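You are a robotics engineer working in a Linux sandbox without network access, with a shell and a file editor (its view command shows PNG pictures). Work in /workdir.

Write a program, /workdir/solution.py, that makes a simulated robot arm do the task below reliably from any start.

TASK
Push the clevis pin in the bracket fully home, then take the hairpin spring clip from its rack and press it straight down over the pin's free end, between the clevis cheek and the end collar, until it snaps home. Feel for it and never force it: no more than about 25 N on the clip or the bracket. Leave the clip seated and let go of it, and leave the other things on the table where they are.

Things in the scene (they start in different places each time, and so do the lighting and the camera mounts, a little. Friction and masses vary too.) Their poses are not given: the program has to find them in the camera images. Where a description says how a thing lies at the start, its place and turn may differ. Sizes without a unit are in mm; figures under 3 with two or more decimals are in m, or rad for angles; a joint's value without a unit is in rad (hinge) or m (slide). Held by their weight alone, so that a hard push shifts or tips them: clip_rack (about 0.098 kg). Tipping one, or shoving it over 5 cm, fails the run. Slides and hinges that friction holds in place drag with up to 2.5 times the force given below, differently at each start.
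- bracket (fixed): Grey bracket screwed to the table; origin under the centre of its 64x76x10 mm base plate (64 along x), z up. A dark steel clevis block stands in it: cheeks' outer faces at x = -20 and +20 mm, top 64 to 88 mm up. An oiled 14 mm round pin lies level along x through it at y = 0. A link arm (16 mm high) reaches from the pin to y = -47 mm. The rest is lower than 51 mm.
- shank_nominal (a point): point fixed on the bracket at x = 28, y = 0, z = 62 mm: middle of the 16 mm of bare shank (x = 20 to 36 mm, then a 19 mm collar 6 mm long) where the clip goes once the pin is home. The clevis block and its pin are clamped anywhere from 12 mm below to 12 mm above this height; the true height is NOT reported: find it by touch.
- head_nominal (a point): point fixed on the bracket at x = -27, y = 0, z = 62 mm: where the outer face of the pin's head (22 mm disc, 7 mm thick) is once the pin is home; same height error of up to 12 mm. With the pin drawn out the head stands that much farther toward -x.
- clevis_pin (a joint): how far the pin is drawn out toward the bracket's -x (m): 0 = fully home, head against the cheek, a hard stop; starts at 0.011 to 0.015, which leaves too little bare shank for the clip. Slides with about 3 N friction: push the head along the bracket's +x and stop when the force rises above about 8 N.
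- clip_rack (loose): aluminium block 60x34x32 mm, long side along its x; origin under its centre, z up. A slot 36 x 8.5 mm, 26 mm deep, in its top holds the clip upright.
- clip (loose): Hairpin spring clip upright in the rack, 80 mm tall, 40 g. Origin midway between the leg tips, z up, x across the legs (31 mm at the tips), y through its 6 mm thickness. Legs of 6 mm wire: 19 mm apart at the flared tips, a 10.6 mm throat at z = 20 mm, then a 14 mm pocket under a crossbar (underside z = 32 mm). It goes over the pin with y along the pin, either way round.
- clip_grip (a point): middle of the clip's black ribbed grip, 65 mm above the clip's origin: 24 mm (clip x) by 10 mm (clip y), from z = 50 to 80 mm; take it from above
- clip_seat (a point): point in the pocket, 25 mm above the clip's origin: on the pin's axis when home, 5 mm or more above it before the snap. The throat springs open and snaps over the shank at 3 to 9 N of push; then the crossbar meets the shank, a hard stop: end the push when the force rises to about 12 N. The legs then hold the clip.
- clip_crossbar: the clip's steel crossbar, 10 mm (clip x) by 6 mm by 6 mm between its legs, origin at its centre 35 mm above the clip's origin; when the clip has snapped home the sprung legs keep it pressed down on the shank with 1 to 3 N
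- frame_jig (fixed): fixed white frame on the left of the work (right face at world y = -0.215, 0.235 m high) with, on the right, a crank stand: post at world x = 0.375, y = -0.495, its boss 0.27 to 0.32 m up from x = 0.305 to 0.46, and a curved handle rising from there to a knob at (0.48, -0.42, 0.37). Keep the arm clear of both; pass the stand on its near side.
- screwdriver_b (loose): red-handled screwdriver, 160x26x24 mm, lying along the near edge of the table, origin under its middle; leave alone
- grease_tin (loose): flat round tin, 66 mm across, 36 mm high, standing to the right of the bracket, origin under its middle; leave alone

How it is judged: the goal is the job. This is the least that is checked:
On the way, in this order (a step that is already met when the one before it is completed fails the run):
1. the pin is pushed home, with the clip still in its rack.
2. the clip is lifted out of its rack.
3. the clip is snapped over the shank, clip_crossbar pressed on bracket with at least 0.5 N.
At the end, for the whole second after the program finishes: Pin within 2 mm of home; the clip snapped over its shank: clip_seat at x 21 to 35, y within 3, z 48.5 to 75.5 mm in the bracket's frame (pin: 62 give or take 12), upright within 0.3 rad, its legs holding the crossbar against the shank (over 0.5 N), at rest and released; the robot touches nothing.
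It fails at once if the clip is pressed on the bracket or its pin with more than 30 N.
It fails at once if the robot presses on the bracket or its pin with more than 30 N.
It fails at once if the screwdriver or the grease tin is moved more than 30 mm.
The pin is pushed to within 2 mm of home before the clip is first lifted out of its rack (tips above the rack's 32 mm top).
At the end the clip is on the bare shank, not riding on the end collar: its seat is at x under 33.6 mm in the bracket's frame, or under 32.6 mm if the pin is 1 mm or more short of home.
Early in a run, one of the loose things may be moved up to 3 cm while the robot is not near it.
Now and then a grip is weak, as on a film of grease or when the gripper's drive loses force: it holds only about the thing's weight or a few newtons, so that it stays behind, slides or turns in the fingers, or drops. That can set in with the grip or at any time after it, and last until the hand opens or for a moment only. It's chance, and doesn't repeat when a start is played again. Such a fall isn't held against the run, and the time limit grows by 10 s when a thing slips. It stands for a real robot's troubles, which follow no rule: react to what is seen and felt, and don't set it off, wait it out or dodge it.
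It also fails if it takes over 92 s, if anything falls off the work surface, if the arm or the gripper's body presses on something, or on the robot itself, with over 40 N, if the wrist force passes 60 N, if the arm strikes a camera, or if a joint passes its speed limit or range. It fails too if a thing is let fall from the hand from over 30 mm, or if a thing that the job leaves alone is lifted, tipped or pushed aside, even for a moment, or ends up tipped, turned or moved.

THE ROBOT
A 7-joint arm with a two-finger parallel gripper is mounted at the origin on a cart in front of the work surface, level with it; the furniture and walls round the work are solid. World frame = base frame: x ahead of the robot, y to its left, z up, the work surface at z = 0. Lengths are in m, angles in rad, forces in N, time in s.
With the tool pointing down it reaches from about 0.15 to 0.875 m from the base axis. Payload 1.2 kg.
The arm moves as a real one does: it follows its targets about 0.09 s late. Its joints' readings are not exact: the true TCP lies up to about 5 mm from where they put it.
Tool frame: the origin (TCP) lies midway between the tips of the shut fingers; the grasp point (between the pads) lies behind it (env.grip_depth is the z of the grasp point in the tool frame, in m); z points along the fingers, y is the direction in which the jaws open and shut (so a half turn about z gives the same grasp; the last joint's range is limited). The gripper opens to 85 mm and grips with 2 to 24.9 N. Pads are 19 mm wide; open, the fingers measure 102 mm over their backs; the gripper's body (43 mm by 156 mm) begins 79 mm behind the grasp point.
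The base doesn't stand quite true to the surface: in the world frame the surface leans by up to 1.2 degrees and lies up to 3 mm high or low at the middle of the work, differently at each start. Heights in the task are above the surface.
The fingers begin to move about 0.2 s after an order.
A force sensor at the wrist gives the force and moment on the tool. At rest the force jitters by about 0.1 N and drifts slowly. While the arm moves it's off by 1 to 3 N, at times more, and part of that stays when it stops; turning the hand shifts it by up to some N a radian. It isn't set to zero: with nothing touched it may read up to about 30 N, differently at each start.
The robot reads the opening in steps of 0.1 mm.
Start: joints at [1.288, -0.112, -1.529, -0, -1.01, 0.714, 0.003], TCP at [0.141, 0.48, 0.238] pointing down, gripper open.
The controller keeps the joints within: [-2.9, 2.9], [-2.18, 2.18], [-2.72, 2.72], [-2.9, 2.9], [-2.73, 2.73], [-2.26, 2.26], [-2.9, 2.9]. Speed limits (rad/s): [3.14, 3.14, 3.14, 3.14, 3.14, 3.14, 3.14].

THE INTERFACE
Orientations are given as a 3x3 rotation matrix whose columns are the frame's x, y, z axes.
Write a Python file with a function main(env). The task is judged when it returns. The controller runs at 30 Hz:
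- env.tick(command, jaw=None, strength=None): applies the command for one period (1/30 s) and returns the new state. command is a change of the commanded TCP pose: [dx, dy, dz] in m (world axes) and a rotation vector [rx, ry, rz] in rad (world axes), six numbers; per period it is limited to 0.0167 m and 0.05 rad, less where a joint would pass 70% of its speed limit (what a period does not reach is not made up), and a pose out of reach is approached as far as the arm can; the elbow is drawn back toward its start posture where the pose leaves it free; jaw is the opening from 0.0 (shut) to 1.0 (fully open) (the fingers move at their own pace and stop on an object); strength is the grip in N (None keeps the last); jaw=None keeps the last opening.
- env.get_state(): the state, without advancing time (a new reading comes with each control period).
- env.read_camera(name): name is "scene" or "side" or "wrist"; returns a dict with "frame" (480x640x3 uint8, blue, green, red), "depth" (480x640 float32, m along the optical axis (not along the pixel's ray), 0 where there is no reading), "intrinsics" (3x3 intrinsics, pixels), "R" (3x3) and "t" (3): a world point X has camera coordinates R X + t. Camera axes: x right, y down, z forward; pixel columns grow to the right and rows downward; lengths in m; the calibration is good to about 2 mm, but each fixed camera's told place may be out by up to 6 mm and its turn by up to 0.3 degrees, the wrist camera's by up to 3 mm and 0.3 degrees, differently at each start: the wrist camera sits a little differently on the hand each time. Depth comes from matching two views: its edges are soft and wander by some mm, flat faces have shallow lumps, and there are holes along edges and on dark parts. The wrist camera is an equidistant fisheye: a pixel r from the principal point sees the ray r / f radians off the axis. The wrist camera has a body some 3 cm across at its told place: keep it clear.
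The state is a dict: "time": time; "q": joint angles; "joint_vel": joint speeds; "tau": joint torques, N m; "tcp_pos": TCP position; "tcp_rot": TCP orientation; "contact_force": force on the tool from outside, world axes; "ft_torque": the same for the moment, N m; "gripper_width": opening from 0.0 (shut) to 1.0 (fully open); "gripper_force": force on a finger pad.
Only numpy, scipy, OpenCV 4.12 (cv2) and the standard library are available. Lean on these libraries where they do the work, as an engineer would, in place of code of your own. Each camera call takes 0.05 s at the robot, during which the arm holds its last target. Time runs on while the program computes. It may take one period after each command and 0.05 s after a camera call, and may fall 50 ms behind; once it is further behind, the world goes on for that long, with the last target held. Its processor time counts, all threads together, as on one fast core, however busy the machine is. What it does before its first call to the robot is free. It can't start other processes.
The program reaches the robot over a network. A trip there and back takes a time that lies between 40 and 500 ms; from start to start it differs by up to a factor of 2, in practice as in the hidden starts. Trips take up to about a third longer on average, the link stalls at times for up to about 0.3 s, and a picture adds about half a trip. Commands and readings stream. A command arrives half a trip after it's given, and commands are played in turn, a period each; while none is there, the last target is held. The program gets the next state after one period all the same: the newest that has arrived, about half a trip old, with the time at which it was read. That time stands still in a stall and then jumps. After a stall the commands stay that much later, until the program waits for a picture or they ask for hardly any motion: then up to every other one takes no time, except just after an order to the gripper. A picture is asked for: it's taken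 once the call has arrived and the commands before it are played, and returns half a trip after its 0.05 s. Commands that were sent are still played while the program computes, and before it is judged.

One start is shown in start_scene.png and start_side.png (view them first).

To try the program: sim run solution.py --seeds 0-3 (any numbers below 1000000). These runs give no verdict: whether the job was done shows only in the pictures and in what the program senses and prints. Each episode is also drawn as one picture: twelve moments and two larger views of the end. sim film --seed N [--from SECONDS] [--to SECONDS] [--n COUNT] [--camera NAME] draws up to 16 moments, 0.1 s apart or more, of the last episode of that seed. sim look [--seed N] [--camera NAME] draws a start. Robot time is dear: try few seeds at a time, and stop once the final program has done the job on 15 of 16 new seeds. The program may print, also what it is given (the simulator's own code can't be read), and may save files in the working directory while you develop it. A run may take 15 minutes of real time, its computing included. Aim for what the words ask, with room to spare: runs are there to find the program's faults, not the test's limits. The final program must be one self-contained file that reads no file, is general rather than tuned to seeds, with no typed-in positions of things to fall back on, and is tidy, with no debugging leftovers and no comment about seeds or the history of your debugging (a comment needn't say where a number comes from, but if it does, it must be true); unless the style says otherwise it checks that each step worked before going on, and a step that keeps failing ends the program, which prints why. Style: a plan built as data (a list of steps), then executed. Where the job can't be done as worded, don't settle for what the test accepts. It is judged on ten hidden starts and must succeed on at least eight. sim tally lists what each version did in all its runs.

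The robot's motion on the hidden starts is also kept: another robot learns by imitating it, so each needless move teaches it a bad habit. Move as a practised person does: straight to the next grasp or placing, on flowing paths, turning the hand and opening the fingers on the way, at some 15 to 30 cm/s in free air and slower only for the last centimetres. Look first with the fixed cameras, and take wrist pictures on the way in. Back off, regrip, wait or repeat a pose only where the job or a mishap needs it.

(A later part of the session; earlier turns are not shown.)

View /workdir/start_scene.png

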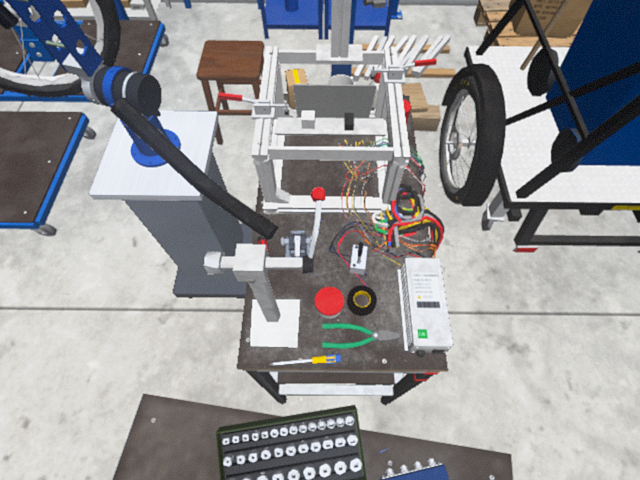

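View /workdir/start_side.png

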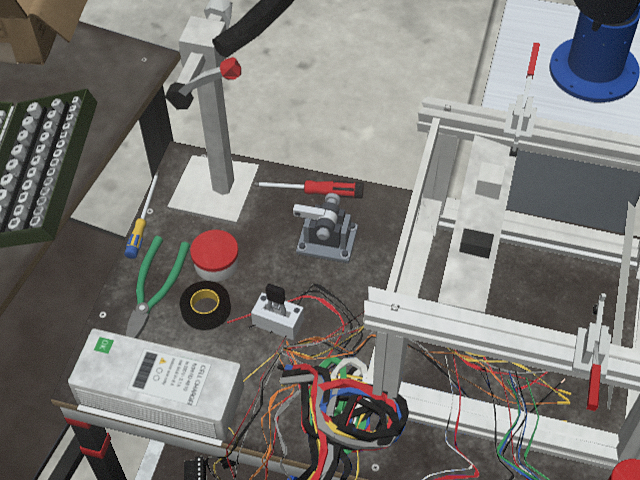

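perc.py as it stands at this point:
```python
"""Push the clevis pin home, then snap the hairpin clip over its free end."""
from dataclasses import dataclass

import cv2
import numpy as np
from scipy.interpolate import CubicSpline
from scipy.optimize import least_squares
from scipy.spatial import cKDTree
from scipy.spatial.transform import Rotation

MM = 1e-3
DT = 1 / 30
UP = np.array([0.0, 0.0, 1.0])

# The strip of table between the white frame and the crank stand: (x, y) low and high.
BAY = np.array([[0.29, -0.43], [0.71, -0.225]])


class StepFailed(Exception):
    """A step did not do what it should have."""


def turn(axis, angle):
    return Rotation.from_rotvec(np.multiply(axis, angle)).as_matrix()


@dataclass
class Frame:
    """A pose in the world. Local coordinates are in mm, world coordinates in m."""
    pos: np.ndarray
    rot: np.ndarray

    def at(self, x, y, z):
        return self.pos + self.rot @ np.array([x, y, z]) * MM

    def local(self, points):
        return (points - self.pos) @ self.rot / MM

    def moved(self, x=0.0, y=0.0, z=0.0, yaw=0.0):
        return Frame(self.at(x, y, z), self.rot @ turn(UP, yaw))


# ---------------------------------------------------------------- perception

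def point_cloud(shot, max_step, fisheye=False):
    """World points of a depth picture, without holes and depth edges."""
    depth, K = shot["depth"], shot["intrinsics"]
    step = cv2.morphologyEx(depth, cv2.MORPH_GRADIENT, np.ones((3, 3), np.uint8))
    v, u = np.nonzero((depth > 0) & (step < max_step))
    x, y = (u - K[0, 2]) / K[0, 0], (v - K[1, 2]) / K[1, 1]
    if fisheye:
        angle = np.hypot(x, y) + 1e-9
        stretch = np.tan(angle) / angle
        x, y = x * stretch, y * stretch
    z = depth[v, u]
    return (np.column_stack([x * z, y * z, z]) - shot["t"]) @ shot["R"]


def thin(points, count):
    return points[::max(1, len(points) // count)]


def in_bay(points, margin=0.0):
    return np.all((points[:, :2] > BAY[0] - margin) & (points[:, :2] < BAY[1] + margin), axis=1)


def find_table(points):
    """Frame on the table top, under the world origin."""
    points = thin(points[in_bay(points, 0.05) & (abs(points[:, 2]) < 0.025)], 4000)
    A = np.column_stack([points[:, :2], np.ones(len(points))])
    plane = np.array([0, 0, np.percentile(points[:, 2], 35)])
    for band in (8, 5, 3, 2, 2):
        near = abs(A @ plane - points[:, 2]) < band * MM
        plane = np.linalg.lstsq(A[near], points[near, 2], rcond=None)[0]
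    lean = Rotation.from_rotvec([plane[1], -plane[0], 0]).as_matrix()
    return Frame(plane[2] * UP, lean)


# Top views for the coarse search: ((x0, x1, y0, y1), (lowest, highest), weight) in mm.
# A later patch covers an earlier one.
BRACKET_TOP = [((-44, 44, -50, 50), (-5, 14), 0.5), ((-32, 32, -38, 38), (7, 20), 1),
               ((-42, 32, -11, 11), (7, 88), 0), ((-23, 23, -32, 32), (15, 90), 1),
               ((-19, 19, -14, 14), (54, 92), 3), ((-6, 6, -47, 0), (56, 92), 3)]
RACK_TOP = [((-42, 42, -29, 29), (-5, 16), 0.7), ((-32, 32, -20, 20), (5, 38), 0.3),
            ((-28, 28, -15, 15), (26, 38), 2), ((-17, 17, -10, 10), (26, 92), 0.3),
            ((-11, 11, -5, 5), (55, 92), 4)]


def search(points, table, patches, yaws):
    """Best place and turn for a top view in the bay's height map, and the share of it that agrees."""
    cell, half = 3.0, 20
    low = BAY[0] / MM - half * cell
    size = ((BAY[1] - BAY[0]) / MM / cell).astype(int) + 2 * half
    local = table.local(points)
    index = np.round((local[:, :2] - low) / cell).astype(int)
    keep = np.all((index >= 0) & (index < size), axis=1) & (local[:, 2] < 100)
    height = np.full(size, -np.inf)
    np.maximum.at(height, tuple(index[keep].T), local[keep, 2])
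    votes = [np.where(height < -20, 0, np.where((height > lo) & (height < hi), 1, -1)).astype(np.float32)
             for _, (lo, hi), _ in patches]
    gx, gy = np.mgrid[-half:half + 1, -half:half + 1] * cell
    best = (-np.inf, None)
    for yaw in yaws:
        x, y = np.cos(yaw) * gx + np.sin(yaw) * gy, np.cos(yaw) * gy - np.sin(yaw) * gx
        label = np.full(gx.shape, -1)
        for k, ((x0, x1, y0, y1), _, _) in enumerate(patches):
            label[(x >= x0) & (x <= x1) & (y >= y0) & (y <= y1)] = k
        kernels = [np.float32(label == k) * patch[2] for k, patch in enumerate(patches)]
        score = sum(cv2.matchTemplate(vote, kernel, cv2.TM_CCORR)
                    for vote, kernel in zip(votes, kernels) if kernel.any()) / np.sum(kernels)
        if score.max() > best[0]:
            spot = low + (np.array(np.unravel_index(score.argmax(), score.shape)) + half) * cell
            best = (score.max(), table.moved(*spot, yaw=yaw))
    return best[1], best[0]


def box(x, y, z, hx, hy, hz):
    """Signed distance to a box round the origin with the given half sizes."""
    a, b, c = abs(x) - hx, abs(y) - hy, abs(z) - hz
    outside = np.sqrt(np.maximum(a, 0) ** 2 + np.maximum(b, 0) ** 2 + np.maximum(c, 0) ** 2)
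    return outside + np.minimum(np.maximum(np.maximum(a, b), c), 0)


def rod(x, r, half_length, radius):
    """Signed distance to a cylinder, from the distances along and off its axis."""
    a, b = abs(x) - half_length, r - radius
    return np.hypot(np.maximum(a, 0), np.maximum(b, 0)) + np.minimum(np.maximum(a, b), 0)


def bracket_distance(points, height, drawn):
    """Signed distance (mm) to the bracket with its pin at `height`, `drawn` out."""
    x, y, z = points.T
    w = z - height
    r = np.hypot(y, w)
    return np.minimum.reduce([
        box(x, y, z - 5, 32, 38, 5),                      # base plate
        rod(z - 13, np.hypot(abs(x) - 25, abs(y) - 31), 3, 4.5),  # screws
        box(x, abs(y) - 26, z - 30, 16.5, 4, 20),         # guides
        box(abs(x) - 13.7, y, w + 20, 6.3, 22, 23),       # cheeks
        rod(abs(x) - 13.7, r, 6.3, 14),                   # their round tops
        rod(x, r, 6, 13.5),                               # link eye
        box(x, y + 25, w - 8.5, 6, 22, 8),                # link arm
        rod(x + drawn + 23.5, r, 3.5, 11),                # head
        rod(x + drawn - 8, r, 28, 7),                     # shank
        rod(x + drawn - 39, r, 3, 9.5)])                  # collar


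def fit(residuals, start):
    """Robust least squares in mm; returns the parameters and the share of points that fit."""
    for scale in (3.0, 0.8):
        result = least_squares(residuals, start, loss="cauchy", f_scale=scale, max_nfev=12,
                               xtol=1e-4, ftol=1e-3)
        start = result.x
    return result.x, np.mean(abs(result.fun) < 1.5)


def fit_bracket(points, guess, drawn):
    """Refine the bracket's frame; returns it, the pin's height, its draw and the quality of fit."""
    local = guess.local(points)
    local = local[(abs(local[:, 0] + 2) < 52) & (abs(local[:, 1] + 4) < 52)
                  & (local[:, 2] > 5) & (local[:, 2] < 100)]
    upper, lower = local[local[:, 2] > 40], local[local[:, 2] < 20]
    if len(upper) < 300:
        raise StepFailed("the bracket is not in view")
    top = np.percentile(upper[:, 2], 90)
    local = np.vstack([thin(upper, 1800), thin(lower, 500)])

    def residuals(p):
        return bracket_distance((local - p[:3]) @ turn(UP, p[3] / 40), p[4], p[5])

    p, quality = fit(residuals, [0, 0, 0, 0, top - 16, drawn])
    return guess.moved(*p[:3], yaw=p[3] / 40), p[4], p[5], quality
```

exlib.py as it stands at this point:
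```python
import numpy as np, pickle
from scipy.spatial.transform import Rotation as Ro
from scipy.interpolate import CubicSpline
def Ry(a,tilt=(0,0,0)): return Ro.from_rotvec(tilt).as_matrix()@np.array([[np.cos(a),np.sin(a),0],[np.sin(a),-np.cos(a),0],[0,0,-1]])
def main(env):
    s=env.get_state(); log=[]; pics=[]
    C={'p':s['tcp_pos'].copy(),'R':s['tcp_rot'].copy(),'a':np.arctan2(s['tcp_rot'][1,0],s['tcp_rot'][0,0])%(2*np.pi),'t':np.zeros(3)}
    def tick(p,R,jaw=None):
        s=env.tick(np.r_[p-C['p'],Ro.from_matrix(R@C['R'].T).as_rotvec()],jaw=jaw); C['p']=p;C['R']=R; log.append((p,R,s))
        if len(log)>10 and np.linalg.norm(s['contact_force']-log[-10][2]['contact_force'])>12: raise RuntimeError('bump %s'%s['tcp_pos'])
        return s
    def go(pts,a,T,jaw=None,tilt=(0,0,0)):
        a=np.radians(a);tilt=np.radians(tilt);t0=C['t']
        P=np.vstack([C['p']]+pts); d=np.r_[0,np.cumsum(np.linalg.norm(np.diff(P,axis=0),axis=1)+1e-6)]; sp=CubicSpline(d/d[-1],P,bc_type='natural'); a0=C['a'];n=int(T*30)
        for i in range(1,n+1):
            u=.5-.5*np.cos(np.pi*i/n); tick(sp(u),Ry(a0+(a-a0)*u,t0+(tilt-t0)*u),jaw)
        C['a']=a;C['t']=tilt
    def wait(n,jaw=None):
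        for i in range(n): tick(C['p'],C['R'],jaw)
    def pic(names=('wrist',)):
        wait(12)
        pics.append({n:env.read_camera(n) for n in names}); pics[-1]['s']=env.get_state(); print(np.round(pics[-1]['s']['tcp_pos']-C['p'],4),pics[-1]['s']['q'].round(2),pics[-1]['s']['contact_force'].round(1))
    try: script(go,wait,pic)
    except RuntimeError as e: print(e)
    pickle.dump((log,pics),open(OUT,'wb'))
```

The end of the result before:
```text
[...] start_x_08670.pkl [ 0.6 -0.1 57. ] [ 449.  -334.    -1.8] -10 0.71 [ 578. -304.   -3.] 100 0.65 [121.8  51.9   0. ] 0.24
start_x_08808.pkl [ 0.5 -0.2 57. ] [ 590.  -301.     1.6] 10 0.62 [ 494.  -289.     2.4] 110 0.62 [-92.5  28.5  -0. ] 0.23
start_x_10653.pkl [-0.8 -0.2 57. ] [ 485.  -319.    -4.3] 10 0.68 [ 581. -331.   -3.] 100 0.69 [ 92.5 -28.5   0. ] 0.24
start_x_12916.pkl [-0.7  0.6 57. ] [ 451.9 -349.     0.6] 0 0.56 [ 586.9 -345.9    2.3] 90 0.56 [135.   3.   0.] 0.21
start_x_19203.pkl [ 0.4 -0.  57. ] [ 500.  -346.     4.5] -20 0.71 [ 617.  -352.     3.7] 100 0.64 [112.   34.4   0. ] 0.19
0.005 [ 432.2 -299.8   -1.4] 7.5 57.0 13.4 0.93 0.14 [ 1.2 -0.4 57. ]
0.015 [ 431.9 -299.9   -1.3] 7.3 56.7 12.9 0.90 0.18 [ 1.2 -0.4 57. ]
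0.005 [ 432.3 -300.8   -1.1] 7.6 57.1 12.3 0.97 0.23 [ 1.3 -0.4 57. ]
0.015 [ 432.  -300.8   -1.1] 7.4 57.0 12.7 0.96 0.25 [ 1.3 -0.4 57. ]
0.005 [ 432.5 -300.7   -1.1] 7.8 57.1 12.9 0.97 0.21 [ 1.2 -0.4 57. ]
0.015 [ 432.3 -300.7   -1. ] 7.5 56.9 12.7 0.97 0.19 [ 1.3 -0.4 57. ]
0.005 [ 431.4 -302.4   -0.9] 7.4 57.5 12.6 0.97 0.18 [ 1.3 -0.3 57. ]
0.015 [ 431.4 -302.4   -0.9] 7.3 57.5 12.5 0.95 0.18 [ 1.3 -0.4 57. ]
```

```bash
cd /workdir; cat perc.py - > solution.py <<'E'


def fit_clip_in_rack(points, guess):
    """Refine the rack's frame; returns the frame of the clip in it and the quality of fit."""
    local = guess.local(points)
    local = local[(abs(local[:, 0]) < 38) & (abs(local[:, 1]) < 25) & (local[:, 2] > 22) & (local[:, 2] < 100)]
    grip, block = local[local[:, 2] > 62], local[local[:, 2] < 38]
    if len(block) < 300:
        raise StepFailed("the rack is not in view")
    if len(grip) < 30:
        raise StepFailed("the clip is not in its rack")
    grip, block = thin(grip, 400), thin(block, 1200)

    def residuals(p):
        spin = turn(UP, p[3] / 30)
        x, y, z = ((block - p[:3]) @ spin).T
        on_rack = box(x, y, z - 16, 30, 17, 16)
        x, y, z = ((grip - p[:3]) @ spin - [p[4], p[5], CLIP_IN_RACK]).T
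        return np.r_[on_rack, grip_distance(x, y, z), p[4:] * 0.7]

    middle = (np.percentile(block[:, :2], 1, axis=0) + np.percentile(block[:, :2], 99, axis=0)) / 2
    p, quality = fit(residuals, [*middle, 0, 0, 0, 0])
    return guess.moved(*p[:3], yaw=p[3] / 30).moved(p[4], p[5], CLIP_IN_RACK), quality


def grip_distance(x, y, z):
    return box(x, y, z - 65, 10, 3, 13) - 2


def finger_offset(local):
    """Where the wrist camera sees the shut fingers, less where they are (mm, tool frame)."""
    x, y, z = local.T
    flank = local[(abs(y) < 16) & (z > -22) & (z < -10) & (x > -17) & (x < -3)]
    if len(flank) < 100:
        raise StepFailed("the fingers are not in view")
    dx = np.median(flank[:, 0]) + PAD_HALF_WIDTH
    dy = np.mean(np.percentile(flank[:, 1], [2, 98]))
    heel = z[(abs(y - dy) < 2) & (abs(x - dx) < 5) & (abs(z + PAD_LENGTH) < 7)]
    return np.array([dx, dy, np.median(heel) + PAD_LENGTH if len(heel) > 10 else 0.0])


CLIP_IN_RACK = 6.0
PAD_HALF_WIDTH = 9.5
PAD_LENGTH = 27.0
FINGER_BACK = 8.0
SEAT, GRIP = 25.0, 65.0
SHANK_X = 27.7

# ---------------------------------------------------------------- the arm


class Arm:
    def __init__(self, env):
        self.env = env
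        self.state = env.get_state()
        self.target = self.pose
        self.forces = [self.state["contact_force"]]

    @property
    def pose(self):
        return Frame(self.state["tcp_pos"], self.state["tcp_rot"])

    @property
    def opening(self):
        return self.state["gripper_width"] * 85

    def force(self, samples=2):
        return np.mean(self.forces[-samples:], axis=0)

    def send(self, target, jaw=None):
        spin = Rotation.from_matrix(target.rot @ self.target.rot.T).as_rotvec()
        self.state = self.env.tick(np.r_[target.pos - self.target.pos, spin],
                                   jaw=None if jaw is None else jaw / 85, strength=24.9)
        self.target = target
        self.forces.append(self.state["contact_force"])

    def hold(self, seconds, jaw=None):
        for _ in range(round(seconds / DT)):
            self.send(self.target, jaw)

    def move(self, legs, jaw=None, blend=0.4):
        """Flow through legs of (pose, speed)."""
        poses = [self.target] + [pose for pose, _ in legs]
        quats = Rotation.from_matrix([pose.rot for pose in poses]).as_quat()
        times = [0.0]
        for k, (pose, speed) in enumerate(legs):
            quats[k + 1] *= np.sign(quats[k] @ quats[k + 1])
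            angle = 2 * np.arccos(min(1.0, quats[k] @ quats[k + 1]))
            times.append(times[-1] + max(np.linalg.norm(pose.pos - poses[k].pos) / speed, angle / 1.1, DT))
        knots = np.column_stack([[pose.pos for pose in poses], quats])
        window = np.hanning(round(blend / DT) + 2)[1:-1]
        clock = np.arange(1 - len(window), times[-1] / DT + len(window)) * DT
        path = np.column_stack([np.convolve(np.interp(clock, times, column), window / window.sum(), "valid")
                                for column in knots.T])
        rest = self.force(4)
        for row in path[1:]:
            self.send(Frame(row[:3], Rotation.from_quat(row[3:]).as_matrix()), jaw)
            if np.linalg.norm(self.force() - rest) > 18:
                raise StepFailed("bump")

    def look(self):
        self.hold(0.1)
        shot = self.env.read_camera("wrist")
        self.state = self.env.get_state()
        return point_cloud(shot, 0.008, fisheye=True)

    def feel(self, direction, stop, limit, fast):
        """Advance toward a hard stop expected `stop` mm ahead."""
        start, rest = self.target, self.force(4)
        s = 0.0
        while True:
            done = (self.pose.pos - start.pos) @ direction / MM
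            push = (rest - self.force()) @ direction
            if push > limit or done > stop + 6:
                break
            speed = np.clip((stop - 2.5 - s) * 4, 4, fast)
            s = min(s + speed * DT, max(s, done + 8))
            self.send(Frame(start.pos + direction * s * MM, start.rot))
        self.hold(0.5)
        print("feel", stop, s, done, push, (self.pose.pos - start.pos) @ direction / MM, rest - self.force())
        return done, push


def hand_rot(frame_rot, along, tilt):
    """Fingers down, jaws along the frame's axis `along`, camera on the right, wrist tilted to the left."""
    y = frame_rot[:, along] * np.sign(frame_rot[0, along])
    z = -frame_rot[:, 2]
    return turn(y, -tilt) @ np.column_stack([np.cross(y, z), y, z])


def hand_spheres(pose):
    """Rows of (x, y, z, radius) that cover the hand, its camera and the wrist."""
    body = [(0, y, z, 26) for y in (-58, -29, 0, 29, 58) for z in (-105, -130, -155)]
    local = np.array(body + [(-73, 14, -151, 22), (0, 0, -200, 28), (0, 0, -240, 28), (0, 0, -285, 30)]) * MM
    spheres = np.column_stack([pose.pos + local[:, :3] @ pose.rot.T, local[:, 3]])
    wrist = pose.at(0, 0, -300)
    outward = wrist * [1, 1, 0] / np.hypot(*wrist[:2])
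    right = np.cross(pose.rot[:, 2], outward)
    right /= np.linalg.norm(right)
    motor = [(*(wrist + right * r), 0.038) for r in (0.03, 0.062)]
    link = [(*(wrist + right * 0.035 + k * (0.11 * UP - 0.065 * outward)), 0.03) for k in (0.33, 0.67, 1)]
    return np.vstack([spheres, motor, link])


def clearance(obstacles, poses):
    spheres = np.vstack([hand_spheres(pose) for pose in poses])
    return np.min(obstacles.query(spheres[:, :3])[0] - spheres[:, 3])


def best_tilt(obstacles, poses_at):
    """The least tilt of the hand that keeps it well clear of the furniture."""
    tilts = np.radians(np.arange(-6, 15, 2))
    score = [min(clearance(obstacles, poses_at(tilt)), 0.03) - 0.02 * abs(tilt) for tilt in tilts]
    print("tilt", np.degrees(tilts[np.argmax(score)]), max(score))
    return tilts[np.argmax(score)]


HOVER = 120


def main(env):
    arm = Arm(env)
    side, scene = (point_cloud(env.read_camera(n), 0.02) for n in ("side", "scene"))
    table = find_table(side)
    both = np.vstack([side, scene])
    both = both[(both[:, 2] > 0.14) & (both[:, 1] < -0.12) & (both[:, 1] > -0.56) & (both[:, 0] > 0.15) & (both[:, 0] < 0.72)]
    obstacles = cKDTree(thin(both, 8000))
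    side = side[in_bay(side, 0.06)]
    bracket, _ = search(side, table, BRACKET_TOP, np.radians(np.arange(-180, 180, 10)))
    rack, _ = search(side, table, RACK_TOP, np.radians(np.arange(0, 180, 10)))
    tilt = best_tilt(obstacles, lambda t: [Frame(bracket.at(x, 0, z), hand_rot(bracket.rot, 0, t))
                                           for x, z in ((-55, HOVER), (-55, 90), (-55, 55), (-35, 55))])
    hover = Frame(bracket.at(-55, 0, HOVER), hand_rot(bracket.rot, 0, tilt))
    gx = np.clip(hover.pos[0], 0.39, 0.45)
    route = [((0.185, 0.14, 0.325), 175), ((0.235, -0.08, 0.345), 125), ((gx - 0.04, -0.265, 0.32), 95), ((gx, -0.285, 0.20), 90)]
    down = np.diag([1.0, -1, -1])
    arm.move([(Frame(np.array(p), turn(UP, np.radians(a)) @ down), 0.28) for p, a in route] + [(hover, 0.2)], jaw=0, blend=0.6)
    P = arm.look()
    print("sync", (arm.pose.pos - arm.target.pos) / MM)
    arm.target = arm.pose
    off = finger_offset(arm.pose.local(P))
    print("finger", off)
    P = P - arm.pose.rot @ off * MM
    table = find_table(P)
    bracket = Frame(bracket.pos, table.rot @ turn(UP, np.arctan2(bracket.rot[1, 0], bracket.rot[0, 0])))
    bracket, h, drawn, q = fit_bracket(P, bracket, 13)
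    print("bracket", bracket.pos, h, drawn, q)
    R = hand_rot(bracket.rot, 0, tilt)
    x0 = -27 - drawn - FINGER_BACK - 5
    arm.move([(Frame(bracket.at(x0, 0, h + 20), R), 0.15), (Frame(bracket.at(x0, 0, h - 7), R), 0.08)], blend=0.3)
    arm.feel(bracket.rot[:, 0], drawn + 5, 11, 20)
    tilt = best_tilt(obstacles, lambda t: [Frame(bracket.at(SHANK_X, 0, h + z), hand_rot(bracket.rot, 0, t)) for z in (28, 75)]
                     + [Frame(rack.at(0, 0, z), hand_rot(rack.rot, 1, t)) for z in (60, 100, 140)])
    above = Frame(rack.at(0, 0, HOVER), hand_rot(rack.rot, 1, tilt))
    arm.move([(Frame(bracket.at(-41, 0, h - 5), R), 0.05), (Frame(bracket.at(-41, 0, HOVER), R), 0.2), (above, 0.22)], blend=0.3)
    arm.hold(0, 36)
    P = arm.look() - arm.pose.rot @ off * MM
    print("bracket2", fit_bracket(P, bracket, 0)[1:])
    rack, q = search(P, table, RACK_TOP, np.radians(np.arange(0, 180, 10)))
    clip, q2 = fit_clip_in_rack(P, rack)
    print("clip", clip.pos, rack.local(clip.pos), q, q2)
    R = hand_rot(clip.rot, 1, tilt)
    grasp = Frame(clip.at(0, 0, GRIP) - R[:, 2] * env.grip_depth, R)
    arm.hold(0.3, 36)
    arm.move([(Frame(grasp.pos + 0.04 * clip.rot[:, 2], R), 0.12), (grasp, 0.1)], jaw=36, blend=0.3)
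    arm.hold(0.9, 0)
    print("grip", arm.opening, arm.state["gripper_force"])
    Rb = hand_rot(bracket.rot, 0, tilt)

    def over(gap):
        return Frame(bracket.at(SHANK_X, 0, h + gap + GRIP - SEAT) - Rb[:, 2] * env.grip_depth, Rb)
    top = max(over(55).pos[2], grasp.pos[2] + 0.045)
    arm.move([(Frame(grasp.pos + 0.035 * clip.rot[:, 2], R), 0.1), (Frame(np.r_[grasp.pos[:2], top], R), 0.2),
              (Frame(np.r_[over(55).pos[:2], top], Rb), 0.2), (over(45), 0.1)])
    P = arm.look() - arm.pose.rot @ off * MM
    b2, h2, drawn, q = fit_bracket(P[abs(arm.pose.local(P)[:, 1]) > 0] , bracket, 0)
    print("bracket3", bracket.local(b2.pos), h2, drawn, q)
    bracket, h = b2, h2
    Rb = hand_rot(bracket.rot, 0, tilt)
    arm.move([(over(24), 0.06)], blend=0.3)
    arm.feel(-bracket.rot[:, 2], 24, 12, 20)
    arm.look()
    arm.hold(0.7, 30)
    arm.move([(over(50), 0.12)])
    arm.look()
E
cat > rec_tail.py <<'E'

_main=main
def main(env):
    import pickle
    np.set_printoptions(precision=4,suppress=True,linewidth=200)
    class Rec:
        grip_depth=env.grip_depth
        def __init__(s): s.log=[];s.pics=[]
        def get_state(s): return env.get_state()
        def tick(s,c,jaw=None,strength=None):
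            st=env.tick(c,jaw=jaw,strength=strength); s.log.append((np.array(c),jaw,st)); return st
        def read_camera(s,n):
            c=env.read_camera(n); s.pics.append((n,c,env.get_state(),len(s.log))); return c
    r=Rec(); k=int(abs(env.get_state()['contact_force'][0])*1000); print('id',k)
    try: _main(r)
    finally: pickle.dump((r.log,r.pics),open('data/run_%d.pkl'%k,'wb'))
E
cat > t2.py <<'E'
from solution import *
import pickle,glob
class Stop(Exception):pass
down=np.diag([1.,-1,-1])
for f in sorted(glob.glob('data/start*')):
    d=pickle.load(open(f,'rb'))
    side,scene=(point_cloud(d[n],.02) for n in('side','scene'));table=find_table(side);both=np.vstack([side,scene])
    both = both[(both[:, 2] > 0.14) & (both[:, 1] < -0.12) & (both[:, 1] > -0.56) & (both[:, 0] > 0.15) & (both[:, 0] < 0.72)]
    ob=cKDTree(thin(both,8000));side=side[in_bay(side,.06)]
    b,_=search(side,table,BRACKET_TOP,np.radians(np.arange(-180,180,10)));r,_=search(side,table,RACK_TOP,np.radians(np.arange(0,180,10)))
    T=np.radians(np.arange(-8,17,4))
    c1=[clearance(ob,[Frame(b.at(x,0,z),hand_rot(b.rot,0,t)) for x,z in((-55,120),(-55,90),(-55,55),(-35,55))]) for t in T]
    c2=[clearance(ob,[Frame(b.at(28,0,z),hand_rot(b.rot,0,t)) for z in(85,110,135)]+[Frame(r.at(0,0,z),hand_rot(r.rot,1,t)) for z in(60,100,140)]) for t in T]
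    gx=np.clip(b.at(-55,0,120)[0],.39,.45);pts=np.array([(.235,-.08,.345,125),(gx-.04,-.265,.32,95),(gx,-.285,.2,90)])
    c3=[clearance(ob,[Frame(p[:3],turn(UP,np.radians(p[3]))@down) for p in np.linspace(pts[i],pts[i+1],12)]) for i in(0,1)]
    print(np.int_(b.pos[:2]*1e3),np.int_(r.pos[:2]*1e3),np.int_(np.array(c1)*1e3),np.int_(np.array(c2)*1e3),np.int_(np.array(c3)*1e3))
E
python3 t2.py
```

```text
[ 592 -313] [ 490 -355] [-25  -9  10  29  42  32  22] [-20 -14  -7   3  16  32  21] [106  36]
[ 430 -306] [ 574 -333] [-33 -19  -4  11  25  28  14] [-9  5 23 41 40 29 18] [61 45]
[ 403 -348] [ 586 -285] [-30 -27 -23  -8   8  26  33] [-10   0  13   3  -6 -15 -20] [69 49]
[ 479 -330] [ 586 -298] [-31 -12   7  27  47  37  28] [-25 -25 -11   7  27  25  14] [91 52]
[ 436 -300] [ 535 -279] [-22 -10   4  19  33  23  10] [11 27 36 26 15  4 -5] [62 55]
[ 505 -294] [ 622 -294] [22 35 34 26 20 10  0] [-16   3  23  30  19  10   0] [100  45]
[ 376 -309] [ 517 -315] [-27 -36 -31 -14  -1  12  16] [-26  -6  11  29  40  29  19] [70 57]
[ 482 -330] [ 574 -343] [-29 -13   3  20  39  47  37] [-34 -23  -6  12  30  42  33] [95 50]
[ 470 -339] [ 616 -325] [-35 -27  -9   9  29  48  49] [-29 -19  -6   8  26  28  18] [84 61]
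[ 430 -363] [ 562 -279] [-36 -37 -31 -13   5  25  37] [-3  0  4  8  7  2 -6] [58 38]
[ 451 -336] [ 604 -279] [-35 -23  -6  10  26  44  42] [-15  -3   7  21  15   5  -4] [67 48]
[ 448 -333] [ 577 -303] [-31 -19   0  17  36  39  30] [-11  -1   4  14  27  17   7] [63 52]
[ 589 -300] [ 493 -288] [-21  -8   9  28  36  28  21] [-2 14 32 28 18  8 -1] [94 40]
[ 484 -319] [ 580 -331] [-22  -8   7  24  42  57  44] [-29 -14   4  24  44  42  33] [88 44]
[ 451 -348] [ 586 -345] [-36 -30 -16   1  20  38  49] [-21  -7   2  16  32  50  52] [72 48]
[ 499 -345] [ 616 -351] [-19   1  21  29  40  41  35] [-36 -35 -26  -7  13  34  53] [99 46]
```

```bash
cd /workdir; cat > kin.py <<'E'
import numpy as np,pickle
from scipy.spatial.transform import Rotation as Ro
from scipy.optimize import least_squares
np.set_printoptions(precision=3,suppress=True,linewidth=200)
S=[s for f in('data/ex1.pkl','data/ex2.pkl') for _,_,s in pickle.load(open(f,'rb'))[0]][::4]
Q=np.array([s['q'] for s in S]);P=np.array([s['tcp_pos'] for s in S]);R=np.array([s['tcp_rot'] for s in S])
import itertools
best=[]
for sg in itertools.product((1,-1),repeat=6):
  for offs in itertools.product((0,1,2,3),repeat=0):
    ax=np.array([[0,0,1],[0,sg[0],0],[0,sg[1],0],[0,0,sg[2]],[0,sg[3],0],[0,sg[4],0],[0,0,sg[5]]],float)
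    M=Ro.identity(len(Q))
    for i in range(7): M=M*Ro.from_rotvec(Q[:,i:i+1]*ax[i])
    E=M.inv()*Ro.from_matrix(R);best.append(((E*E.mean().inv()).magnitude().mean(),ax,E.mean().as_matrix()))
best.sort(key=lambda b:b[0]);print(best[0],best[1][0])
ax=best[0][1];M=Ro.identity(len(Q));A=[np.tile(np.eye(3),(len(Q),1,1))]
for i in range(7): M=M*Ro.from_rotvec(Q[:,i:i+1]*ax[i]);A.append(M.as_matrix())
AA=np.concatenate(A[1:],2).reshape(-1,21);x=np.linalg.solve(AA.T@AA+1e-7*np.eye(21),AA.T@P.ravel());print(x.reshape(7,3),abs(AA@x-P.ravel()).max())
for k in range(0,len(Q),12):
    w=P[k]-.3*R[k][:,2];o=w*[1,1,0];r=np.cross(R[k][:,2],o);r/=np.linalg.norm(r);print(Q[k],A[6][k][:,1],r)
E
python3 kin.py
```

```text
(np.float64(5.064694117726051e-16), array([[ 0.,  0.,  1.],
       [ 0.,  1.,  0.],
       [ 0., -1.,  0.],
       [ 0.,  0.,  1.],
       [ 0., -1.,  0.],
       [ 0.,  1.,  0.],
       [ 0.,  0.,  1.]]), array([[ 1.,  0., -0.],
       [-0.,  1.,  0.],
       [ 0., -0.,  1.]])) 0.3115831559870037
[[-0.     0.001  0.207]
 [ 0.     0.001  0.367]
 [-0.     0.001  0.229]
 [ 0.    -0.001  0.229]
 [-0.    -0.001  0.134]
 [ 0.    -0.001  0.151]
 [-0.    -0.     0.151]] 1.1431833757402643e-08
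[ 1.291 -0.108 -1.534  0.003 -1.016  0.713  0.004] [-0.961  0.275  0.003] [ 0.961 -0.278 -0.003]
[ 1.306  0.099 -1.061 -0.132 -1.119  1.176  0.688] [-0.943  0.31  -0.121] [ 0.95  -0.29   0.114]
[ 1.343  0.229 -0.863 -0.295 -1.15   1.478  0.894] [-0.902  0.347 -0.258] [ 0.936 -0.28   0.212]
[ 1.434  0.274 -0.882 -0.68  -1.167  1.698  0.858] [-0.736  0.357 -0.576] [ 0.873 -0.238  0.425]
[ 1.636  0.12  -1.148 -1.006 -1.118  1.419  0.97 ] [-0.55   0.216 -0.807] [ 0.662 -0.078  0.745]
[ 1.167  0.34  -0.693  0.003 -1.21   1.749  0.998] [-0.92   0.391  0.003] [ 0.919 -0.394  0.001]
[ 1.137 -0.415 -1.682 -0.008 -1.154  0.709  0.401] [-0.906  0.423 -0.008] [ 0.904 -0.427  0.008]
[ 0.054 -0.765 -1.711 -0.014 -1.381  0.804  0.688] [-0.045  0.999 -0.011] [ 0.038 -0.999  0.011]
[-0.343 -0.631 -1.649 -0.013 -1.315  0.8    0.701] [ 0.342  0.939 -0.011] [-0.347 -0.938  0.011]
[-0.608 -0.22  -1.447 -0.013 -1.104  0.806  0.934] [ 0.575  0.818 -0.013] [-0.577 -0.817  0.013]
[-0.623 -0.175 -1.537 -0.013 -1.05   0.725  0.948] [ 0.586  0.811 -0.013] [-0.589 -0.808  0.013]
[-0.634 -0.12  -1.662 -0.013 -0.982  0.614  0.94 ] [ 0.593  0.805 -0.013] [-0.597 -0.802  0.012]
[-0.688 -0.149 -1.763 -0.012 -0.97   0.551  0.887] [ 0.634  0.773 -0.012] [-0.64  -0.769  0.012]
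[-0.564  0.051 -1.58  -0.013 -0.897  0.61   1.012] [ 0.534  0.846 -0.013] [-0.539 -0.842  0.013]
```

```bash
cd /workdir; python3 - <<'E'
s=open('solution.py').read()
a=s.index('def hand_spheres');b=s.index('def best_tilt')
s=s[:a]+'''def clearance(obstacles, poses):
    """Least distance (mm) from the hand, its camera and the wrist to the obstacle points."""
    least = np.inf
    for pose in poses:
        near = obstacles[np.linalg.norm(obstacles[:, :2] - pose.pos[:2], axis=1) < 0.18]
        x, y, z = pose.local(near).T
        wrist = pose.at(0, 0, -302)
        right = np.cross(pose.rot[:, 2], wrist * [1, 1, 0])
        right /= np.linalg.norm(right)
        along = (near - wrist) @ right
        across = np.linalg.norm(near - wrist - np.outer(along, right), axis=1)
        least = np.min([box(x, y, z + 132, 22, 78, 43),                           # gripper body
                        rod(z + 240, np.hypot(x, y), 70, 28),                     # wrist
                        rod(along / MM - 38, across / MM, 48, 36),                # wrist motor
                        np.sqrt((x + 73) ** 2 + (y - 14) ** 2 + (z + 151) ** 2) - 24],  # camera
                       initial=least)
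    return least


'''+s[b:]
s=s.replace("0.03) - 0.02 * abs(tilt)","30) - 20 * abs(tilt)").replace("cKDTree(thin(both, 8000))","thin(both, 4000)").replace("from scipy.spatial import cKDTree\n","").replace("from scipy.interpolate import CubicSpline\n","")
open('solution.py','w').write(s)
E
sed -i 's/cKDTree(thin(both,8000))/thin(both,4000)/; s/np.array(c\([123]\))\*1e3/np.array(c\1)/g' t2.py; python3 t2.py
cat > go.sh <<'E'
cat solution.py rec_tail.py > dev.py; sim run dev.py --seeds $1
E
sh go.sh 1
```

```text
[ 592 -313] [ 490 -355] [-12   2  21  38  44  33  21] [-19 -13  -4   4  15  29  24] [104  35]
[ 430 -306] [ 574 -333] [-25 -12   2  21  36  27  14] [-8  3 24 44 40 30 20] [57 43]
[ 403 -348] [ 586 -285] [-30 -26 -18  -1  16  34  33] [ -7  -1  10   2  -7 -13 -14] [68 48]
[ 479 -330] [ 586 -298] [-21  -2  15  34  46  34  23] [-31 -22  -9   6  23  23  13] [85 50]
[ 436 -300] [ 535 -279] [-14   0  16  30  36  23  10] [16 30 36 26 15  3 -5] [58 53]
[ 505 -294] [ 622 -294] [28 32 31 23 18 11  0] [-1 18 38 31 19  7  0] [95 43]
[ 376 -309] [ 517 -315] [-28 -29 -18  -6   6  22  15] [-19  -4  14  33  44  33  22] [67 54]
[ 482 -330] [ 574 -343] [-18  -3  14  30  47  49  38] [-32 -20  -6  11  31  36  26] [89 48]
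[ 470 -339] [ 616 -325] [-29 -19  -3  12  31  50  49] [-27 -16  -4   6  21  26  15] [81 59]
[ 430 -363] [ 562 -279] [-35 -32 -24  -7   7  28  37] [ 0  0  6 11 10  0 -6] [55 37]
[ 451 -336] [ 604 -279] [-30 -18  -4  13  33  50  43] [-13  -1  10  20  14   3  -4] [63 48]
[ 448 -333] [ 577 -303] [-23  -8   9  29  47  39  28] [-9  0  7 14 25 17  5] [59 50]
[ 589 -300] [ 493 -288] [-8  4 21 36 32 23 17] [-4  8 27 27 16  5 -4] [89 38]
[ 484 -319] [ 580 -331] [-10   3  18  32  48  54  43] [-19  -4  11  29  47  40  29] [82 43]
[ 451 -348] [ 586 -345] [-34 -24 -12   1  20  40  50] [-18  -5   5  16  30  48  51] [67 46]
[ 499 -345] [ 616 -351] [-5 13 23 24 34 36 28] [-34 -31 -16   3  22  41  53] [93 44]
seed 1: stopped at 92.01 s: out of time (92.01 s, 0.13 s of it while the program computed)
  peaks (forces smoothed over 0.04 s; joint_speed as a share of its limit): {'wrist_N': 7.98, 'joint_speed': 0.41}
  printed:
    id 2563
    tilt 6.000000000000001 27.417660686900106
    sync [3.468  2.0069 5.1013]
    finger [ 2.117   3.0933 -1.6633]
    bracket [ 0.4285 -0.3035 -0.0028] 57.00756498298252 13.384247392165381 0.975609756097561
seed 1 drawn, picture: /workdir/pics/film_20_1.png
1 run
```

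```bash
cd /workdir; ls data | grep run; cat > lg.py <<'E'
import numpy as np,pickle,sys
np.set_printoptions(precision=1,suppress=True,linewidth=200,floatmode='fixed')
log,pics=pickle.load(open('data/run_%s.pkl'%sys.argv[1],'rb'));t0,t1,st=map(float,sys.argv[2:5])
print([(n,round(s['time'],2),k) for n,c,s,k in pics])
C=np.cumsum([l[0][:3] for l in log],0);k=[p for p in pics if p[0]=='wrist'][0];C=C-C[k[3]-1]+k[2]['tcp_pos']
F0=None
for i,(c,j,s) in enumerate(log):
    if t0<=s['time']<=t1 and i%int(st)==0:
        if F0 is None:F0=s['contact_force'];M0=s['ft_torque']
        print(i,'%.2f'%s['time'],C[i]*1e3,s['tcp_pos']*1e3,'e',(C[i]-s['tcp_pos'])*1e3,'F',s['contact_force']-F0,'M',(s['ft_torque']-M0)*100,'%.1f %.1f'%(s['gripper_width']*85,s['gripper_force']))
E
python3 lg.py 2563 6.5 12 2
```

```text
run_2563.pkl
[('side', 0.18, 0), ('scene', 0.47, 0), ('wrist', 5.23, 133)]
168 6.51 [ 381.3 -310.0   48.3] [ 377.1 -309.9   47.9] e [ 4.2 -0.1  0.3] F [0.0 0.0 0.0] M [0.0 0.0 0.0] 0.5 0.0
170 6.58 [ 382.6 -309.9   48.2] [ 377.7 -309.8   47.2] e [ 5.0 -0.1  1.0] F [-0.2  0.3  0.1] M [-1.2 -1.4  0.9] 0.5 0.0
172 6.65 [ 384.0 -309.7   48.2] [ 378.1 -309.0   46.0] e [ 5.8 -0.7  2.2] F [ 0.0 -0.2 -0.1] M [-1.2 -1.6 -0.2] 0.5 0.0
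174 6.71 [ 385.3 -309.5   48.2] [ 378.6 -308.3   45.4] e [ 6.7 -1.2  2.8] F [-0.7 -0.3  0.1] M [0.5 0.1 0.8] 0.5 0.0
176 6.78 [ 386.6 -309.4   48.2] [ 380.3 -308.3   45.6] e [ 6.3 -1.0  2.6] F [-0.3  0.2 -0.4] M [-0.3 -1.3  0.4] 0.5 0.0
178 6.85 [ 387.9 -309.2   48.1] [ 381.7 -308.5   46.2] e [ 6.2 -0.7  2.0] F [-1.2  0.4 -0.4] M [-2.2 13.3 -1.3] 0.5 0.3
180 6.91 [ 389.0 -309.0   48.1] [ 381.7 -308.4   46.2] e [ 7.3 -0.6  1.9] F [-2.2 -0.3 -0.3] M [-7.7 31.9 -3.2] 0.5 1.0
182 6.97 [ 389.9 -308.9   48.1] [ 381.7 -308.4   46.2] e [ 8.2 -0.5  1.8] F [-3.2  0.5  0.5] M [ 3.9 50.4 -5.0] 0.5 1.5
184 7.05 [ 389.9 -308.9   48.1] [ 381.7 -308.8   46.2] e [ 8.2 -0.2  1.9] F [-4.4  0.2  0.4] M [ 6.8 78.8 -7.7] 0.5 2.3
186 7.10 [ 389.9 -308.9   48.1] [ 381.7 -308.7   46.2] e [ 8.2 -0.2  1.9] F [-6.6 -0.1  1.4] M [ -7.4 106.8 -11.2] 0.5 3.2
188 7.17 [ 390.2 -308.9   48.1] [ 382.5 -308.6   46.2] e [ 7.7 -0.3  1.9] F [-6.7  0.5  1.3] M [ -0.2 107.6 -11.5] 0.5 3.2
190 7.24 [ 390.8 -308.8   48.1] [ 383.1 -308.6   46.2] e [ 7.6 -0.3  1.9] F [-6.4  0.3  1.2] M [  2.9 104.7 -11.2] 0.5 3.1
192 7.31 [ 391.2 -308.8   48.1] [ 383.2 -308.5   46.2] e [ 8.0 -0.2  1.9] F [-6.4  0.5  1.5] M [  3.6 104.3 -10.9] 0.5 3.1
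194 7.38 [ 391.4 -308.7   48.1] [ 383.3 -308.5   46.2] e [ 8.1 -0.2  1.9] F [-6.7  0.3  1.5] M [  2.8 106.2 -10.4] 0.5 3.1
196 7.43 [ 391.5 -308.7   48.0] [ 383.6 -308.5   46.2] e [ 8.0 -0.2  1.9] F [-6.5  0.4  1.6] M [  1.7 106.7 -10.6] 0.5 3.2
198 7.51 [ 391.8 -308.7   48.0] [ 384.1 -308.4   46.2] e [ 7.7 -0.3  1.9] F [-6.7  0.3  1.6] M [  2.9 106.3 -10.3] 0.5 3.2
200 7.58 [ 392.1 -308.7   48.0] [ 384.5 -308.4   46.1] e [ 7.5 -0.3  1.9] F [-6.6  0.5  1.5] M [  3.7 105.8 -10.7] 0.5 3.1
202 7.63 [ 392.3 -308.6   48.0] [ 384.7 -308.4   46.1] e [ 7.6 -0.3  1.9] F [-6.5  0.5  1.4] M [  3.3 105.3 -11.2] 0.5 3.1
204 7.70 [ 392.6 -308.6   48.0] [ 384.9 -308.3   46.1] e [ 7.7 -0.2  1.9] F [-6.5  0.3  1.5] M [  2.8 105.7 -10.5] 0.5 3.1
206 7.78 [ 392.9 -308.6   48.0] [ 385.2 -308.3   46.1] e [ 7.6 -0.2  1.9] F [-6.5  0.3  1.6] M [  2.6 105.8 -10.9] 0.5 3.1
208 7.84 [ 393.1 -308.5   48.0] [ 385.4 -308.3   46.1] e [ 7.7 -0.2  1.9] F [-6.6  0.6  1.6] M [  2.5 105.6 -11.1] 0.5 3.1
210 7.91 [ 393.4 -308.5   48.0] [ 385.7 -308.2   46.1] e [ 7.7 -0.2  1.9] F [-6.4  0.4  1.5] M [  2.6 105.7 -10.6] 0.5 3.1
212 7.97 [ 393.6 -308.4   48.0] [ 386.0 -308.2   46.1] e [ 7.7 -0.2  1.9] F [-6.3  0.4  1.5] M [  2.5 105.1 -11.3] 0.5 3.1
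214 8.05 [ 393.9 -308.4   48.0] [ 386.3 -308.2   46.1] e [ 7.6 -0.2  1.9] F [-6.5  0.5  1.4] M [  1.9 105.9 -11.5] 0.5 3.1
216 8.12 [ 394.2 -308.4   48.0] [ 386.6 -308.1   46.1] e [ 7.6 -0.2  1.9] F [-6.4  0.4  1.6] M [  2.0 105.6 -11.3] 0.5 3.1
218 8.18 [ 394.4 -308.3   48.0] [ 386.8 -308.1   46.1] e [ 7.6 -0.2  1.9] F [-6.3  0.4  1.5] M [  1.7 106.0 -11.0] 0.5 3.1
220 8.25 [ 394.7 -308.3   48.0] [ 387.1 -308.1   46.1] e [ 7.6 -0.2  1.9] F [-6.5  0.4  1.5] M [  1.8 105.6 -11.0] 0.5 3.1
222 8.31 [ 395.0 -308.3   48.0] [ 387.3 -308.0   46.1] e [ 7.6 -0.2  1.9] F [-6.6  0.5  1.6] M [  2.0 105.7 -10.7] 0.5 3.1
224 8.38 [ 395.2 -308.2   48.0] [ 387.6 -308.0   46.1] e [ 7.6 -0.2  1.9] F [-6.5  0.3  1.7] M [  1.7 105.8 -11.1] 0.5 3.1
226 8.43 [ 395.5 -308.2   48.0] [ 387.8 -308.0   46.1] e [ 7.7 -0.2  1.9] F [-6.4  0.5  1.5] M [  1.6 106.3 -11.1] 0.5 3.1
228 8.51 [ 395.8 -308.2   48.0] [ 388.1 -308.0   46.1] e [ 7.6 -0.2  1.9] F [-6.5  0.3  1.5] M [  1.5 105.9 -10.6] 0.5 3.1
230 8.58 [ 396.0 -308.1   47.9] [ 388.4 -307.9   46.1] e [ 7.6 -0.2  1.9] F [-6.5  0.4  1.4] M [  1.3 105.9 -10.3] 0.5 3.1
232 8.64 [ 396.3 -308.1   47.9] [ 388.7 -307.9   46.1] e [ 7.6 -0.2  1.9] F [-6.6  0.4  1.5] M [  1.2 105.8 -10.8] 0.5 3.1
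234 8.71 [ 396.6 -308.1   47.9] [ 389.0 -307.9   46.1] e [ 7.6 -0.2  1.9] F [-6.5  0.2  1.4] M [  0.8 105.8 -10.8] 0.5 3.1
236 8.78 [ 396.8 -308.0   47.9] [ 389.3 -307.8   46.1] e [ 7.6 -0.2  1.9] F [-6.5  0.4  1.4] M [  1.1 105.7 -11.1] 0.5 3.1
238 8.83 [ 397.1 -308.0   47.9] [ 389.5 -307.8   46.1] e [ 7.6 -0.2  1.9] F [-6.5  0.3  1.5] M [  0.5 106.2 -11.0] 0.5 3.1
240 8.91 [ 397.3 -308.0   47.9] [ 389.8 -307.8   46.0] e [ 7.6 -0.2  1.9] F [-6.7  0.3  1.3] M [  1.3 105.5 -10.4] 0.5 3.1
242 8.97 [ 397.6 -307.9   47.9] [ 390.0 -307.7   46.0] e [ 7.6 -0.2  1.9] F [-6.7  0.3  1.4] M [  0.7 106.3 -11.2] 0.5 3.1
244 9.03 [ 397.9 -307.9   47.9] [ 390.3 -307.7   46.0] e [ 7.6 -0.2  1.9] F [-6.5  0.2  1.3] M [ -0.1 105.9 -10.4] 0.5 3.1
246 9.12 [ 398.1 -307.9   47.9] [ 390.6 -307.7   46.0] e [ 7.5 -0.2  1.9] F [-6.5  0.2  1.5] M [ -0.1 105.8 -10.9] 0.5 3.1
248 9.17 [ 398.4 -307.8   47.9] [ 390.8 -307.6   46.0] e [ 7.6 -0.2  1.9] F [-6.5  0.2  1.4] M [  0.6 105.7 -10.1] 0.5 3.1
250 9.25 [ 398.7 -307.8   47.9] [ 391.2 -307.6   46.0] e [ 7.5 -0.2  1.9] F [-6.3  0.3  1.5] M [  0.2 105.5 -10.6] 0.5 3.1
252 9.32 [ 398.9 -307.8   47.9] [ 391.4 -307.6   46.0] e [ 7.5 -0.2  1.9] F [-6.5  0.4  1.4] M [  0.5 105.3 -10.8] 0.5 3.1
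254 9.38 [ 399.2 -307.7   47.9] [ 391.7 -307.5   46.0] e [ 7.5 -0.2  1.9] F [-6.7  0.3  1.4] M [ -0.5 105.5 -10.8] 0.5 3.1
256 9.45 [ 399.5 -307.7   47.9] [ 392.0 -307.5   46.0] e [ 7.5 -0.2  1.9] F [-6.5  0.3  1.4] M [ -0.1 105.3 -10.7] 0.5 3.1
258 9.51 [ 399.7 -307.7   47.9] [ 392.2 -307.5   46.0] e [ 7.5 -0.2  1.9] F [-6.5  0.2  1.4] M [ -0.0 105.9 -11.2] 0.5 3.1
260 9.57 [ 400.0 -307.6   47.9] [ 392.5 -307.4   46.0] e [ 7.5 -0.2  1.9] F [-6.4  0.4  1.6] M [ -0.4 105.6 -11.2] 0.5 3.1
262 9.64 [ 400.3 -307.6   47.9] [ 392.7 -307.4   46.0] e [ 7.5 -0.2  1.9] F [-6.4  0.2  1.4] M [ -0.4 105.4 -11.3] 0.5 3.1
264 9.71 [ 400.5 -307.6   47.8] [ 393.0 -307.4   46.0] e [ 7.5 -0.2  1.9] F [-6.4  0.4  1.6] M [ -0.7 105.3 -10.9] 0.5 3.1
266 9.78 [ 400.8 -307.5   47.8] [ 393.3 -307.3   46.0] e [ 7.5 -0.2  1.9] F [-6.5  0.3  1.7] M [ -0.6 105.5 -10.1] 0.5 3.1
268 9.84 [ 401.0 -307.5   47.8] [ 393.6 -307.3   46.0] e [ 7.5 -0.2  1.9] F [-6.5  0.2  1.6] M [ -1.1 105.8 -11.3] 0.5 3.1
270 9.91 [ 401.3 -307.5   47.8] [ 393.8 -307.3   46.0] e [ 7.5 -0.2  1.9] F [-6.6  0.2  1.4] M [ -1.2 105.8 -11.1] 0.5 3.1
272 9.97 [ 401.6 -307.4   47.8] [ 394.1 -307.2   46.0] e [ 7.5 -0.2  1.9] F [-6.6  0.3  1.3] M [ -1.7 105.9 -10.8] 0.5 3.1
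274 10.04 [ 401.8 -307.4   47.8] [ 394.2 -307.2   46.0] e [ 7.6 -0.2  1.8] F [-6.7 -0.1  1.6] M [ -4.6 110.4 -11.6] 0.5 3.3
276 10.12 [ 402.1 -307.4   47.8] [ 394.2 -307.2   46.0] e [ 7.9 -0.2  1.8] F [-7.1 -0.2  1.7] M [ -8.1 116.6 -11.8] 0.5 3.5
278 10.18 [ 402.3 -307.3   47.8] [ 394.2 -307.2   46.0] e [ 8.1 -0.1  1.8] F [-7.4 -0.1  2.1] M [ -8.7 120.4 -12.5] 0.5 3.6
280 10.25 [ 402.3 -307.3   47.8] [ 394.2 -307.2   46.0] e [ 8.1 -0.1  1.8] F [-7.5 -0.3  2.1] M [-10.0 123.9 -13.0] 0.5 3.7
282 10.32 [ 402.3 -307.3   47.8] [ 394.2 -307.2   46.0] e [ 8.1 -0.1  1.8] F [-7.7 -0.3  2.3] M [-10.9 128.2 -12.9] 0.5 3.8
284 10.38 [ 402.3 -307.3   47.8] [ 394.2 -307.2   46.0] e [ 8.1 -0.1  1.8] F [-7.9 -0.3  2.5] M [-11.5 131.5 -13.4] 0.5 4.0
286 10.44 [ 402.3 -307.3   47.8] [ 394.2 -307.2   46.0] e [ 8.2 -0.2  1.8] F [-8.0 -0.3  2.6] M [-10.4 132.5 -13.9] 0.5 4.0
288 10.52 [ 402.3 -307.3   47.8] [ 394.2 -307.2   46.0] e [ 8.1 -0.1  1.8] F [-8.0 -0.3  2.6] M [-10.5 131.8 -14.1] 0.5 4.0
290 10.57 [ 402.3 -307.3   47.8] [ 394.2 -307.2   46.0] e [ 8.2 -0.1  1.8] F [-8.1 -0.3  2.5] M [ -9.9 131.7 -14.0] 0.5 4.0
292 10.65 [ 402.3 -307.3   47.8] [ 394.2 -307.2   46.0] e [ 8.2 -0.1  1.8] F [-8.0 -0.2  2.6] M [-10.9 131.6 -13.9] 0.5 4.0
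294 10.71 [ 402.3 -307.3   47.8] [ 394.2 -307.2   46.0] e [ 8.2 -0.1  1.8] F [-8.0 -0.2  2.5] M [-10.6 131.6 -14.3] 0.5 4.0
296 10.76 [ 402.3 -307.3   47.8] [ 394.2 -307.2   46.0] e [ 8.2 -0.1  1.8] F [-8.1 -0.2  2.5] M [-10.6 131.7 -13.4] 0.5 4.0
298 10.84 [ 402.3 -307.3   47.8] [ 394.2 -307.2   46.0] e [ 8.2 -0.2  1.8] F [-8.0 -0.3  2.5] M [-10.6 131.0 -13.5] 0.5 4.0
300 10.91 [ 402.3 -307.3   47.8] [ 394.2 -307.2   46.0] e [ 8.2 -0.1  1.8] F [-7.9 -0.3  2.5] M [-10.2 132.0 -13.2] 0.5 4.0
302 10.98 [ 402.3 -307.3   47.8] [ 394.2 -307.2   46.0] e [ 8.2 -0.2  1.8] F [-8.0 -0.2  2.5] M [-10.5 132.3 -13.6] 0.5 4.0
304 11.05 [ 402.3 -307.3   47.8] [ 394.2 -307.2   46.0] e [ 8.2 -0.2  1.8] F [-8.0 -0.2  2.5] M [-10.3 132.2 -14.0] 0.5 4.0
306 11.11 [ 402.3 -307.3   47.8] [ 394.2 -307.2   46.0] e [ 8.2 -0.2  1.8] F [-8.0 -0.2  2.5] M [-10.2 133.1 -13.7] 0.5 4.0
308 11.18 [ 402.3 -307.3   47.8] [ 394.2 -307.2   46.0] e [ 8.2 -0.1  1.8] F [-8.0 -0.2  2.4] M [ -9.8 132.6 -14.0] 0.5 4.0
310 11.25 [ 402.3 -307.3   47.8] [ 394.2 -307.2   46.0] e [ 8.2 -0.1  1.8] F [-8.0 -0.2  2.5] M [-10.2 132.0 -13.8] 0.5 4.0
312 11.31 [ 402.3 -307.3   47.8] [ 394.2 -307.2   46.0] e [ 8.2 -0.2  1.8] F [-8.0 -0.2  2.4] M [-10.4 132.4 -14.1] 0.5 4.0
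314 11.38 [ 402.3 -307.3   47.8] [ 394.2 -307.2   46.0] e [ 8.2 -0.2  1.8] F [-7.9 -0.3  2.5] M [-10.5 132.4 -14.6] 0.5 4.0
316 11.45 [ 402.3 -307.3   47.8] [ 394.2 -307.2   46.0] e [ 8.2 -0.1  1.8] F [-8.0 -0.2  2.4] M [-10.5 132.6 -13.6] 0.5 4.0
318 11.52 [ 402.3 -307.3   47.8] [ 394.2 -307.2   46.0] e [ 8.2 -0.2  1.8] F [-8.0 -0.3  2.5] M [-10.5 132.4 -14.2] 0.5 4.0
320 11.58 [ 402.3 -307.3   47.8] [ 394.2 -307.2   46.0] e [ 8.2 -0.1  1.8] F [-7.9 -0.3  2.5] M [-10.4 132.6 -13.9] 0.5 4.0
322 11.63 [ 402.3 -307.3   47.8] [ 394.2 -307.2   46.0] e [ 8.2 -0.2  1.8] F [-8.0 -0.2  2.5] M [-10.4 132.8 -13.2] 0.5 4.0
324 11.71 [ 402.3 -307.3   47.8] [ 394.2 -307.2   46.0] e [ 8.2 -0.2  1.8] F [-8.0 -0.2  2.4] M [-10.0 132.5 -13.8] 0.5 4.0
326 11.78 [ 402.3 -307.3   47.8] [ 394.2 -307.2   46.0] e [ 8.2 -0.2  1.8] F [-8.0 -0.2  2.4] M [-10.0 132.2 -13.7] 0.5 4.0
328 11.84 [ 402.3 -307.3   47.8] [ 394.2 -307.2   46.0] e [ 8.2 -0.2  1.8] F [-8.0 -0.3  2.5] M [-10.9 132.3 -13.4] 0.5 4.0
330 11.91 [ 402.3 -307.3   47.8] [ 394.2 -307.2   46.0] e [ 8.2 -0.2  1.8] F [-8.0 -0.2  2.4] M [-10.4 132.4 -13.9] 0.5 4.0
332 11.98 [ 402.3 -307.3   47.8] [ 394.2 -307.2   46.0] e [ 8.2 -0.2  1.8] F [-7.9 -0.3  2.4] M [-10.0 133.1 -14.3] 0.5 4.0
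```

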